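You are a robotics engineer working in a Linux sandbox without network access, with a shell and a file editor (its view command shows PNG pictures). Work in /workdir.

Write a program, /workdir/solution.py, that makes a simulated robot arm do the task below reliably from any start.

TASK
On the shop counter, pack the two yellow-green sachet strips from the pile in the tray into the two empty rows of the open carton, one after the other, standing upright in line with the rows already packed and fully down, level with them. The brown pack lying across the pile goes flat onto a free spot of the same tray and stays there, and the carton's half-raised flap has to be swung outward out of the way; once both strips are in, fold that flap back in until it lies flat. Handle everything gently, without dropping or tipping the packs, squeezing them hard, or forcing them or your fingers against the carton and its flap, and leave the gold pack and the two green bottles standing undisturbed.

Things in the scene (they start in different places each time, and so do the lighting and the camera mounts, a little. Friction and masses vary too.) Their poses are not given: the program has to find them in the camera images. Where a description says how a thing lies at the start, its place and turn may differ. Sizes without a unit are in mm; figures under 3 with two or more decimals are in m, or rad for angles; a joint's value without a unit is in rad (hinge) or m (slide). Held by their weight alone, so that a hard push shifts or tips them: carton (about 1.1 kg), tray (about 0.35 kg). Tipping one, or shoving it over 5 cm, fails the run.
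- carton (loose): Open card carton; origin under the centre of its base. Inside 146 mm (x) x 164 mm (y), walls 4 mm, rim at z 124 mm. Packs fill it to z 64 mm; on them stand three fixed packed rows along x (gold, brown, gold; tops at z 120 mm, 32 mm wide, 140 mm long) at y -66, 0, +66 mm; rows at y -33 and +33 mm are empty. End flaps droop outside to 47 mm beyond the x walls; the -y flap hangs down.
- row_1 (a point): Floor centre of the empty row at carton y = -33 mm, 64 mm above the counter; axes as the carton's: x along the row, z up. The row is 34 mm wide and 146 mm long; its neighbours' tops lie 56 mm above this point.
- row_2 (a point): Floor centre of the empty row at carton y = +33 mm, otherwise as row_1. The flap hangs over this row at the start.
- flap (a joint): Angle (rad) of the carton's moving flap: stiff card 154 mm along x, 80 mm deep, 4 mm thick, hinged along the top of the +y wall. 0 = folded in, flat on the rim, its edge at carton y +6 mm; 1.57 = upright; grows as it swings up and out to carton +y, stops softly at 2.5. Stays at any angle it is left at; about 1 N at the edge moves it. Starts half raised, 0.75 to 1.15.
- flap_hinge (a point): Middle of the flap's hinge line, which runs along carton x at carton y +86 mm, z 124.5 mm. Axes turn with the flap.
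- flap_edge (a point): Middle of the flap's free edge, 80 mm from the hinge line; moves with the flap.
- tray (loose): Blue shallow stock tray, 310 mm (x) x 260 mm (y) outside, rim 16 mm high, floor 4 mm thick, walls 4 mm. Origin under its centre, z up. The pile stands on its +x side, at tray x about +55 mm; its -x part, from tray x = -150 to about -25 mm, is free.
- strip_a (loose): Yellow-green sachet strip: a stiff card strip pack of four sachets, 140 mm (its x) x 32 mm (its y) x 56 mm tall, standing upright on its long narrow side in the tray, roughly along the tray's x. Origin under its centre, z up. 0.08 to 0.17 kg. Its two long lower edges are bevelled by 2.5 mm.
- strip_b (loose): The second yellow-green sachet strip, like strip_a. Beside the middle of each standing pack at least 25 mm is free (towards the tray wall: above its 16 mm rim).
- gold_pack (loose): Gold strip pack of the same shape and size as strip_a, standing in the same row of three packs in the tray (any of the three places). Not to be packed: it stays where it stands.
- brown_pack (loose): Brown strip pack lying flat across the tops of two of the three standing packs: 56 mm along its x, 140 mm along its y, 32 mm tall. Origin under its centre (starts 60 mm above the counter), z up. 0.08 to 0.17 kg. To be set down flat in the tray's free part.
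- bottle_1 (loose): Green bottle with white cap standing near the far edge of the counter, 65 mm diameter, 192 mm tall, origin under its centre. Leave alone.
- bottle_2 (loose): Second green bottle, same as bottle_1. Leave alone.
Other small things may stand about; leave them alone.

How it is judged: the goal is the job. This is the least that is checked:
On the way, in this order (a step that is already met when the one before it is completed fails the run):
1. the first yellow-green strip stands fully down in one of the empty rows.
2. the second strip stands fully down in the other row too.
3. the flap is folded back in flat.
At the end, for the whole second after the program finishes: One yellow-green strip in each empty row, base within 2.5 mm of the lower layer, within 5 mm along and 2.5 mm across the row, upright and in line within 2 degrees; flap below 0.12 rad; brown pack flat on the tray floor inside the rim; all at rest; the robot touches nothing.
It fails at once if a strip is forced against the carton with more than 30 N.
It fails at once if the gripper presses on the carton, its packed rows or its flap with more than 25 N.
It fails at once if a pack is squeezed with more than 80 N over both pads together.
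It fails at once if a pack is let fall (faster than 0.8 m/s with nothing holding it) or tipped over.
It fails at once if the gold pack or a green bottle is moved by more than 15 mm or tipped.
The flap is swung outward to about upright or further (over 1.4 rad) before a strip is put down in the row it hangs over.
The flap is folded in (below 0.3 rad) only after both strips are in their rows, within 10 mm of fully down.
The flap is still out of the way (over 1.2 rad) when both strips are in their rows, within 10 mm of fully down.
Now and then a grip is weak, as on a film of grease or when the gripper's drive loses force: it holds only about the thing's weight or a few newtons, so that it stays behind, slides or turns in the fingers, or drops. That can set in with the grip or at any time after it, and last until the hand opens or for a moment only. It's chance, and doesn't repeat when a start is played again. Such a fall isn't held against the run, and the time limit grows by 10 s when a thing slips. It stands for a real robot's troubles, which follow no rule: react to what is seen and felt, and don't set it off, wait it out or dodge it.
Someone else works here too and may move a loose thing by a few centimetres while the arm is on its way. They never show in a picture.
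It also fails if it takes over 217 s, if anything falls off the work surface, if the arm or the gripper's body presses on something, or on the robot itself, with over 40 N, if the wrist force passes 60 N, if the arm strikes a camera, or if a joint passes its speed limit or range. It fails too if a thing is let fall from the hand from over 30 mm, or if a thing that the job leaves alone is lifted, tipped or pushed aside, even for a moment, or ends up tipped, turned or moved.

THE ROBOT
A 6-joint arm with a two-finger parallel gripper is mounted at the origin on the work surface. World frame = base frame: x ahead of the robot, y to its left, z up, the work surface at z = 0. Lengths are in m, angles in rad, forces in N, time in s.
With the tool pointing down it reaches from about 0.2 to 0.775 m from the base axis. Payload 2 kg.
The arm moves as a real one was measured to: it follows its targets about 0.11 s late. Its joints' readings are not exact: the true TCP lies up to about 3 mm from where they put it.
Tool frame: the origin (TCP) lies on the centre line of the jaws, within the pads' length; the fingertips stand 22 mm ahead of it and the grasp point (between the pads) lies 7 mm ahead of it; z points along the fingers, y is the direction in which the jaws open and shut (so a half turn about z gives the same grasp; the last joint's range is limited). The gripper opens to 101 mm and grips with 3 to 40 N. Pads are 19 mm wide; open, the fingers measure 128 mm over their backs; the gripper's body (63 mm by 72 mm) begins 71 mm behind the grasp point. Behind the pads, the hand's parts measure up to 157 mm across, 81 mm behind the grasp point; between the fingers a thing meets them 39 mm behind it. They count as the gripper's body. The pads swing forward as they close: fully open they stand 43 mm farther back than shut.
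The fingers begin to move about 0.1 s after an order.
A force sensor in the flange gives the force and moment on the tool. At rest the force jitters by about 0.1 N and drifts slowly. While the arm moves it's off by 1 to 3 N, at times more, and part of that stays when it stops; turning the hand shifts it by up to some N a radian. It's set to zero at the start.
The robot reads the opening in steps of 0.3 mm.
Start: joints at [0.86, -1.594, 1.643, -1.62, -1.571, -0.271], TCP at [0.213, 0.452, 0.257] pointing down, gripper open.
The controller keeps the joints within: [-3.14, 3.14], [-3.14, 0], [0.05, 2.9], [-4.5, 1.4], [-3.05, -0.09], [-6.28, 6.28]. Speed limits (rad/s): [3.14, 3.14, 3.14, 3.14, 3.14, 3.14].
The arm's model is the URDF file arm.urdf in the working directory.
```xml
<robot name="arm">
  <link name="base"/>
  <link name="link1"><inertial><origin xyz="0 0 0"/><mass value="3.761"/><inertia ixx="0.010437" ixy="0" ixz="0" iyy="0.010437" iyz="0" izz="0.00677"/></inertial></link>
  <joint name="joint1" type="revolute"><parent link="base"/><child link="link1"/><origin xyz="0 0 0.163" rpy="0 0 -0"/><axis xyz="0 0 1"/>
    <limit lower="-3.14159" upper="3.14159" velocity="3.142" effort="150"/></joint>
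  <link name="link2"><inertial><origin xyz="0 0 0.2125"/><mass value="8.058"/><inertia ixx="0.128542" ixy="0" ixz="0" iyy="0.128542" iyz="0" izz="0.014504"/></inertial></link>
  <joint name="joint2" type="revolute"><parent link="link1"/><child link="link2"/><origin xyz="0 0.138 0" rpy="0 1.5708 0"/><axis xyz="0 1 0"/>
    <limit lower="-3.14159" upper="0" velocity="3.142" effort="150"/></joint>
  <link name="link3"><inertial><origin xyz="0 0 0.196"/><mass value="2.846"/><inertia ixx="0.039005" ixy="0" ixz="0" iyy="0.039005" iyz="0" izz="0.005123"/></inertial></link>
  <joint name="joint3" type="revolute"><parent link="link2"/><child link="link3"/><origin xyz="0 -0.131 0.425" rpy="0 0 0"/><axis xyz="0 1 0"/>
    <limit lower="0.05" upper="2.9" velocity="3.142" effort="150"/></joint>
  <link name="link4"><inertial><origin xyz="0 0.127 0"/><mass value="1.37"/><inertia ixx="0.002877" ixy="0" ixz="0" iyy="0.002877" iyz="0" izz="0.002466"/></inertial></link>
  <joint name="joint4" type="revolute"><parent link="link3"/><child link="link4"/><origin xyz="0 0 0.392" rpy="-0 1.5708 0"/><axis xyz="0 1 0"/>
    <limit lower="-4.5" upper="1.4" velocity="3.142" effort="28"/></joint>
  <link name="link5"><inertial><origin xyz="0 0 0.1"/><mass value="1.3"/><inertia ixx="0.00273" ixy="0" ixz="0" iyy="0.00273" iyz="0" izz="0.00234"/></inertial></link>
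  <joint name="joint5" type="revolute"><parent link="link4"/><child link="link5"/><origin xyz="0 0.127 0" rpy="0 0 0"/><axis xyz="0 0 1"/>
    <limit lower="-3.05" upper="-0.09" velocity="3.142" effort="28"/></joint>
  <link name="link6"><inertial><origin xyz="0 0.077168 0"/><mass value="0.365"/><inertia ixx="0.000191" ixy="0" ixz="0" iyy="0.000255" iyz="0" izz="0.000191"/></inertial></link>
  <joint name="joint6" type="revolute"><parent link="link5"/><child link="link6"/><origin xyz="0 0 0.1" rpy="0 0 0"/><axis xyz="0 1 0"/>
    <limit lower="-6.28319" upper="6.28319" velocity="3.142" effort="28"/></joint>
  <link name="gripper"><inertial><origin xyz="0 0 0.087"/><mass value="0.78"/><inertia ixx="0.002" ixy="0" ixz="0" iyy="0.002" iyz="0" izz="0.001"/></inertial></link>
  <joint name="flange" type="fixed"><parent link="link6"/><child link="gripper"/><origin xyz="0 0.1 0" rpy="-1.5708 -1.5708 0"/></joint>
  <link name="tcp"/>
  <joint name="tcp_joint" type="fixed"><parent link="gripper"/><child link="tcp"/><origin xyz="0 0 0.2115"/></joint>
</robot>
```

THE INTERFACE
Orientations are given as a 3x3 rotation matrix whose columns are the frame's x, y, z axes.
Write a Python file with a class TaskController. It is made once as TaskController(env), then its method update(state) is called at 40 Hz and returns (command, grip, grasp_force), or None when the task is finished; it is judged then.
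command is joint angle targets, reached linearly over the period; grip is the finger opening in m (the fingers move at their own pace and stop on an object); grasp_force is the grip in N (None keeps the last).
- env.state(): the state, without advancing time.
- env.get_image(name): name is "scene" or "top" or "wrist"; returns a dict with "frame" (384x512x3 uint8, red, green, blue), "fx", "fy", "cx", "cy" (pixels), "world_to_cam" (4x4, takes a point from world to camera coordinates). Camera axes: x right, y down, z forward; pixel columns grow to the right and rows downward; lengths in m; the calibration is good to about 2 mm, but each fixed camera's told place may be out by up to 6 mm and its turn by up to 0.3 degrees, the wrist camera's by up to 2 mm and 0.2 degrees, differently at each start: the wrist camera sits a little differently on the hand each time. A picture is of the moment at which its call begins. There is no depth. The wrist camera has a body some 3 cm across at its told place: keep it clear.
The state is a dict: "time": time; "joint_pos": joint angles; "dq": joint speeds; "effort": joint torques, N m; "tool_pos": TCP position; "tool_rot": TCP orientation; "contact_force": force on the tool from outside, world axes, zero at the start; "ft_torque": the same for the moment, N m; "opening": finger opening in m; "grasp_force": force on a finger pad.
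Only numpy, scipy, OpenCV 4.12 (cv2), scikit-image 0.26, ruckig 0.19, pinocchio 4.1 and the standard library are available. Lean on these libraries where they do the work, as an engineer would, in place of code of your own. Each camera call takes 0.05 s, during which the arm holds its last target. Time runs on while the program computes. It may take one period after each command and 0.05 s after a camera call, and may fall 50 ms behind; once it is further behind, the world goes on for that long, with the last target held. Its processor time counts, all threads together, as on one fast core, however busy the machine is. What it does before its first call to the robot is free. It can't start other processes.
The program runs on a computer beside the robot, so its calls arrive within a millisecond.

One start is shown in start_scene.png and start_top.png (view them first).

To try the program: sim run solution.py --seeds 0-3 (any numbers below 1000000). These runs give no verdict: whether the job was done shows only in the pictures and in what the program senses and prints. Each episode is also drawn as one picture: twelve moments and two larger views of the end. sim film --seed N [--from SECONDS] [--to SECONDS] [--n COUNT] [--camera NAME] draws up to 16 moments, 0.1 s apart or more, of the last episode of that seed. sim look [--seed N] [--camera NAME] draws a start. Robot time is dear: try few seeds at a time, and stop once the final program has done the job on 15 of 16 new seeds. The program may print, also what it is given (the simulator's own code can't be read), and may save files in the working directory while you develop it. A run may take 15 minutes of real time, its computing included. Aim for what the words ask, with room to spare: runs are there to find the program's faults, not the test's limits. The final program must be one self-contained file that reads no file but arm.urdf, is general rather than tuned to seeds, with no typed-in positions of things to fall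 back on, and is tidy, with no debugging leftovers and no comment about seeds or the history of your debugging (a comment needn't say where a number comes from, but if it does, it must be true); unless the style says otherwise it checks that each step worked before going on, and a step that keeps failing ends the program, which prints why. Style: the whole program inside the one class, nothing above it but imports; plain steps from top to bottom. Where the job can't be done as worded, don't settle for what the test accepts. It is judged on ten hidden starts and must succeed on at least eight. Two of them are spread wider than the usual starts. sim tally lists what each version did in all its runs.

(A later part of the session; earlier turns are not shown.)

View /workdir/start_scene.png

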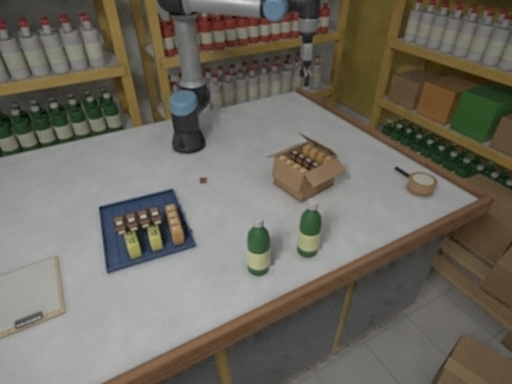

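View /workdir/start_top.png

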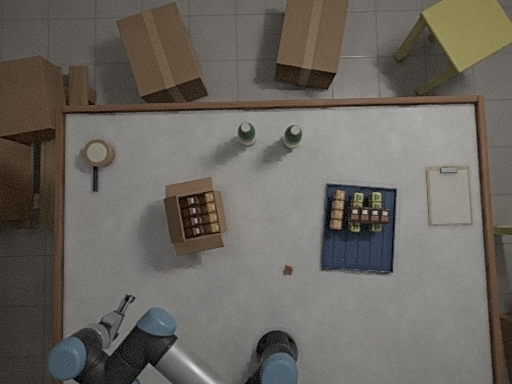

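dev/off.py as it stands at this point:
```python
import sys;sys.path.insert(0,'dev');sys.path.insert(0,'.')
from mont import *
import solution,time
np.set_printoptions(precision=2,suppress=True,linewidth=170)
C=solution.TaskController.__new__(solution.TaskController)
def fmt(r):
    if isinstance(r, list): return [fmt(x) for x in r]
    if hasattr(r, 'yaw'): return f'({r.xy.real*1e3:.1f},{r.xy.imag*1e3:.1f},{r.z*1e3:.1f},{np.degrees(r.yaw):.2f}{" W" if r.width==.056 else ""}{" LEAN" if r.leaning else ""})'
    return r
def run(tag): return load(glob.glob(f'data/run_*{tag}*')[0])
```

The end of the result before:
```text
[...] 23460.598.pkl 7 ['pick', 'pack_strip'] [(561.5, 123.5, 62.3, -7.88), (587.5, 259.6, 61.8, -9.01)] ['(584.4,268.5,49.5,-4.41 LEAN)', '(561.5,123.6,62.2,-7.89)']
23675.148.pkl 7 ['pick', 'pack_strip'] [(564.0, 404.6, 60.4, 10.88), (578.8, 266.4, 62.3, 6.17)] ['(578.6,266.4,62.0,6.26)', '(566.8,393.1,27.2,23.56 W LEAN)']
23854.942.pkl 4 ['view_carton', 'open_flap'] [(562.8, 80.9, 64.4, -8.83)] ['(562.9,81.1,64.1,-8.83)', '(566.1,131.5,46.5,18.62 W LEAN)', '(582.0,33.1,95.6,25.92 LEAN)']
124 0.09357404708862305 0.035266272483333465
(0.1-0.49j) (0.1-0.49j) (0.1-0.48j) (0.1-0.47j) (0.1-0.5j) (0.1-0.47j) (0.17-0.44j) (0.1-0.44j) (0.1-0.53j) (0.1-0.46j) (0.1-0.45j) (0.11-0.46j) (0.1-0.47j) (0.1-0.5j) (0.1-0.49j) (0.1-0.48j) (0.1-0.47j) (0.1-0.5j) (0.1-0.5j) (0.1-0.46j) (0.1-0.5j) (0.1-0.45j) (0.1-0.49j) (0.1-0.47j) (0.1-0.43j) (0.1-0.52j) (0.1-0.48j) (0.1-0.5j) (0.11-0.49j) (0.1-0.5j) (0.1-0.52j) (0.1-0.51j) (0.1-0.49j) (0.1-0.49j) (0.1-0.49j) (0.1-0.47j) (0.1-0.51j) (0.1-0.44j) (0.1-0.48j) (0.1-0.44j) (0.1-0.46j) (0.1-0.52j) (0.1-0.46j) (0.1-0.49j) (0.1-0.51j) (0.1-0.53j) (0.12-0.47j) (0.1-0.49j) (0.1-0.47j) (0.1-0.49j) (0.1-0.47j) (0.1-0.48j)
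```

```bash
cd /workdir; python - <<'E'
import sys;sys.path.insert(0,'dev')
from off import *
R=run('24080.022'); T=np.array([r[:-1] for r in R['trace']]); T=T[(T[:,0]>10)&(T[:,0]<14.5)][::5]
print(np.c_[T[:,0],T[:,1:4]*1e3,T[:,10:13],T[:,7]*1e3,T[:,8]]); print(R['notes'][:5])
ims=[]
for t,i in (('24080.022',-1),('24065.581',-1),('24058.331',-1),('23460.598',7),('23675.148',7),('23854.942',4)):
    p=run(t)['pics'][i]; f=p['frame'].copy()
    for c,w,col in (('green',.011,(255,0,0)),('purple',.010,(0,0,255))):
        l=C.labels(p,c,.08,w,.7)
        for u,v in proj(p,np.c_[l.real,l.imag,l.real*0+.08]): cv2.circle(f,(round(u),round(v)),2,col,-1)
    ims.append(f); print(len(list(C.rows(l,.6))))
mont(ims,'pics/m.png',3,1.3)
E
```

View /workdir/pics/m.png

```text
[[ 10.03 626.96 218.16  85.51  -0.21  -0.     2.22  55.54  18.49]
 [ 10.15 626.95 218.17  85.46  -0.28  -0.24   2.03  55.54  18.54]
 [ 10.28 626.85 218.18  85.54   0.21   0.05  -0.34  55.54  18.3 ]
 [ 10.4  626.69 218.13  88.29   0.11   0.04  -1.92  55.54  16.59]
 [ 10.53 626.82 218.17  93.98  -0.2   -0.09  -1.79  55.54  17.74]
 [ 10.65 626.83 218.16  96.86  -0.06  -0.02  -1.86  55.54  17.79]
 [ 10.78 625.18 217.87  97.07   0.31  -0.04  -1.5   55.54  17.8 ]
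 [ 10.9  616.34 216.47  97.03   1.21  -0.25  -1.25  55.54  17.78]
 [ 11.03 602.45 214.45  97.13   0.11   0.23  -1.81  55.22  17.78]
 [ 11.15 587.74 212.26  97.19  -0.18  -0.12  -1.44  55.22  17.79]
 [ 11.28 572.98 209.99  97.21   0.35   0.48  -1.34  55.22  17.79]
 [ 11.4  558.18 207.75  97.21   0.44  -0.42  -1.54  55.22  17.81]
 [ 11.53 543.37 205.5   97.21  -0.13  -0.75  -0.89  55.22  17.78]
 [ 11.65 528.58 203.27  97.26  -0.51  -0.55  -2.01  55.22  17.8 ]
 [ 11.78 513.79 201.03  97.24  -0.11   0.06  -1.55  55.22  17.81]
 [ 11.9  499.   198.76  97.22   0.15  -0.43  -1.37  55.22  20.11]
 [ 12.03 484.22 196.54  97.23   0.44  -0.51  -1.17  55.22  20.11]
 [ 12.15 471.36 194.63  97.26  -0.71   0.53  -1.94  55.22  20.11]
 [ 12.28 466.04 193.82  97.33   0.24  -0.22  -1.65  55.22  20.11]
 [ 12.4  465.2  193.69  97.22   0.31   0.    -1.46  55.22  20.11]
 [ 12.53 465.15 193.64  97.22   0.21  -0.07  -1.52  55.22  20.11]
 [ 12.65 465.16 193.66  97.22  -0.07  -0.1   -0.09  55.22  20.11]
 [ 12.78 465.24 193.65  95.94  -0.16  -0.43   0.19  55.22  20.11]
 [ 12.9  465.16 193.66  92.08  -0.5   -0.3    0.67  55.22  20.11]
 [ 13.03 465.14 193.65  87.71  -0.3   -0.05   0.23  55.22  20.11]
 [ 13.15 465.12 193.67  83.36  -0.76  -0.22   0.32  55.22  20.11]
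 [ 13.28 465.12 193.66  78.99  -0.29  -0.3    0.12  55.22  20.11]
 [ 13.4  465.14 193.67  74.62  -0.91  -0.19   0.11  55.22  20.11]
 [ 13.53 465.13 193.64  70.24  -0.31   0.09   0.25  55.22  20.11]
 [ 13.65 465.14 193.68  65.86  -0.15   0.11   0.08  55.22  20.11]
 [ 13.78 465.14 193.65  61.5   -0.51   0.03   0.4   55.22  20.11]
 [ 13.9  465.11 193.66  57.09  -0.36  -0.31   0.04  55.22  20.11]
 [ 14.03 465.12 193.64  52.73  -0.7    0.03   0.45  55.22  20.11]
 [ 14.15 465.12 193.65  48.36  -0.46   0.04   0.54  55.22  20.11]
 [ 14.28 465.15 193.66  44.01  -0.4    0.13   0.08  55.22  20.11]
 [ 14.4  466.23 193.79  41.43  -5.1   -1.05  30.67  55.22  20.54]]
['3.0 #1 find_tray (557.8,210.0,0.0,9.98)', "3.0 #1 find_brown ['(628.3,215.9,93.7,103.81)']", "6.2 #2 find_brown ['(626.9,218.2,93.1,103.77)', '(618.2,253.9,97.7,103.36)']", '18.4 #3 find_tray (558.2,210.6,0.0,9.93)', "18.4 #3 find_brown ['(467.3,190.7,38.1,99.80)']"]
1
1
1
3
3
3
```

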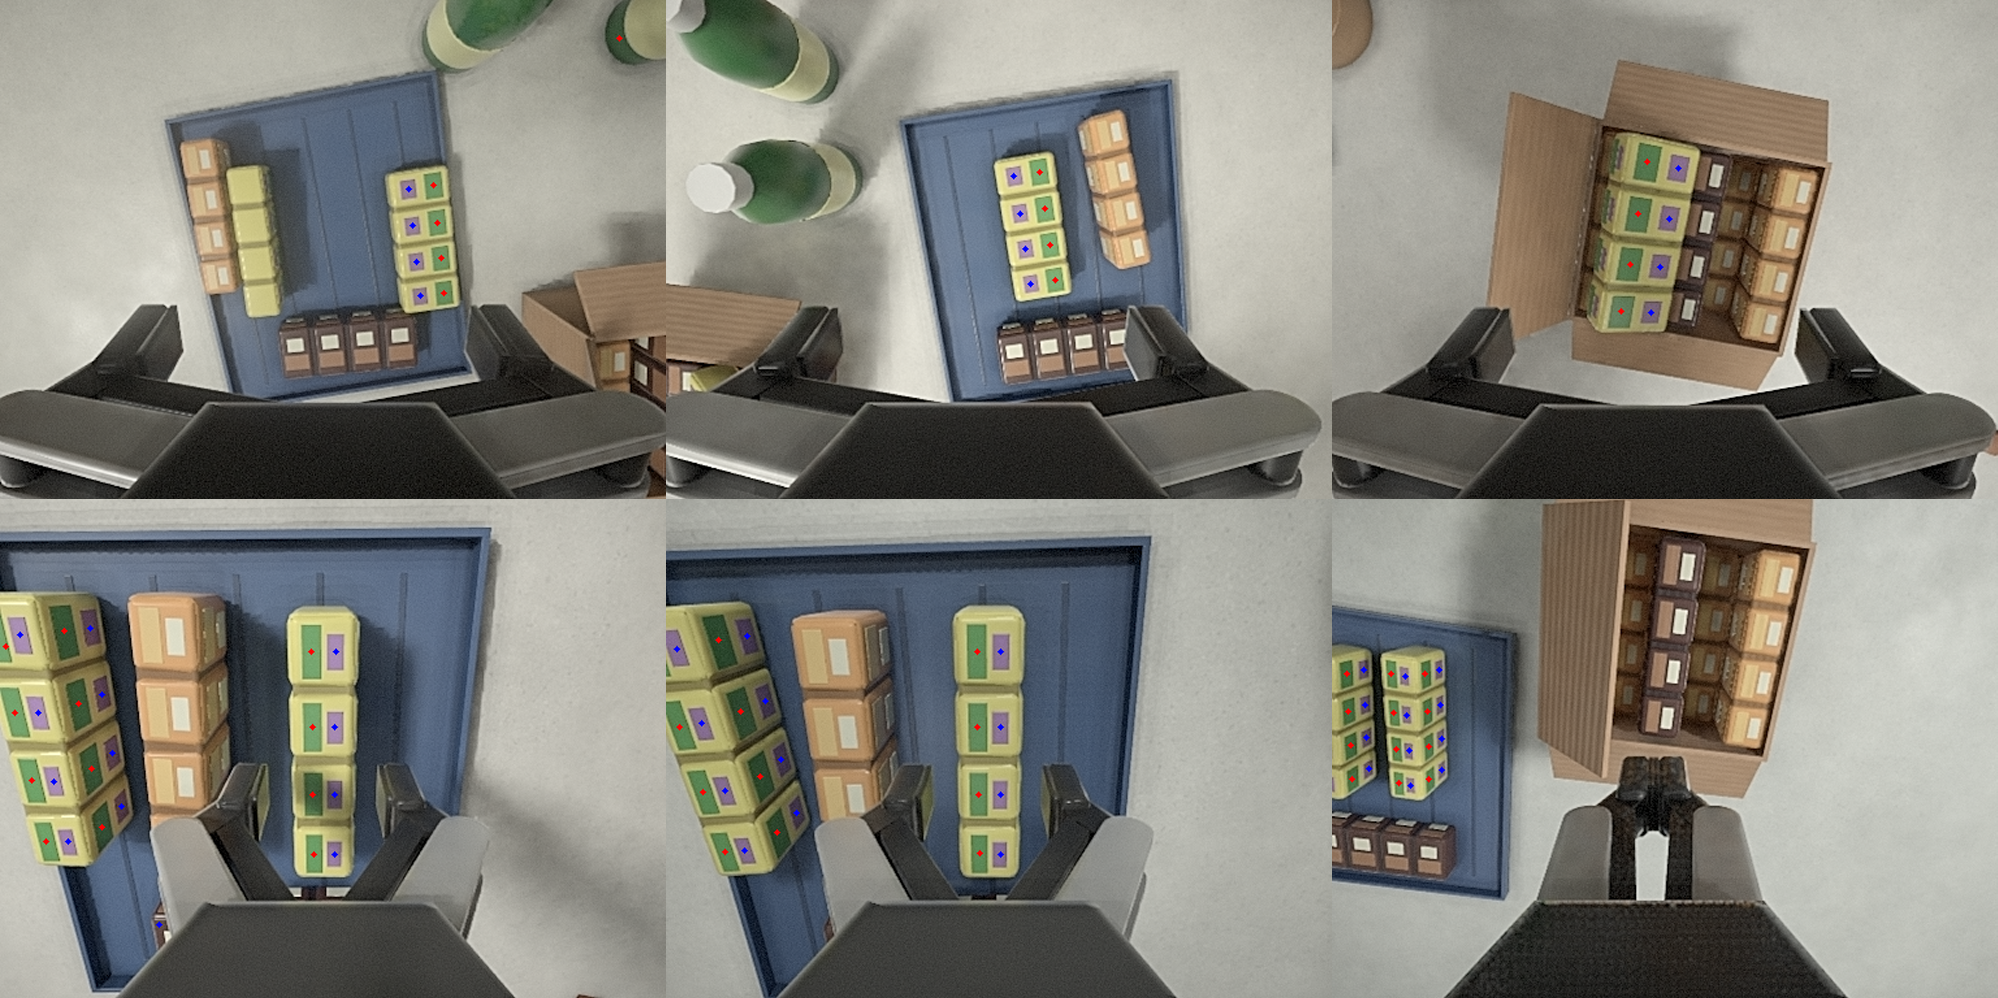

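```bash
cd /workdir; python - <<'E'
import sys;sys.path.insert(0,'dev')
from off import *
p=run('24065.581')['pics'][-1]
row=next(C.rows(C.labels(p,'purple',.036,.012,.7),.3)); g=C.match(row,C.labels(p,'green',.036,.012,.7),.03)[1]
print(abs(row[3]-row[0])/3,abs(g-row)); c=(row+g).mean()/2; yaw=np.angle(row[3]-row[0])
o=ortho(p,[c.real,c.imag],yaw,.036,.08,.05,.0002)
for k in range(0,o.shape[1],50): o[::4,k]=(255,0,0)
mont([o],'pics/m.png',1); print(C.eye(p),c,yaw)
E
```

View /workdir/pics/m.png

```text
0.03508169920215707 [0.02 0.02 0.02 0.02]
((0.7289327329237284-0.09025214616480474j), np.float64(0.4434850181115019)) (0.6674914081261303-0.12931879346009462j) 0.1648152660809541
```

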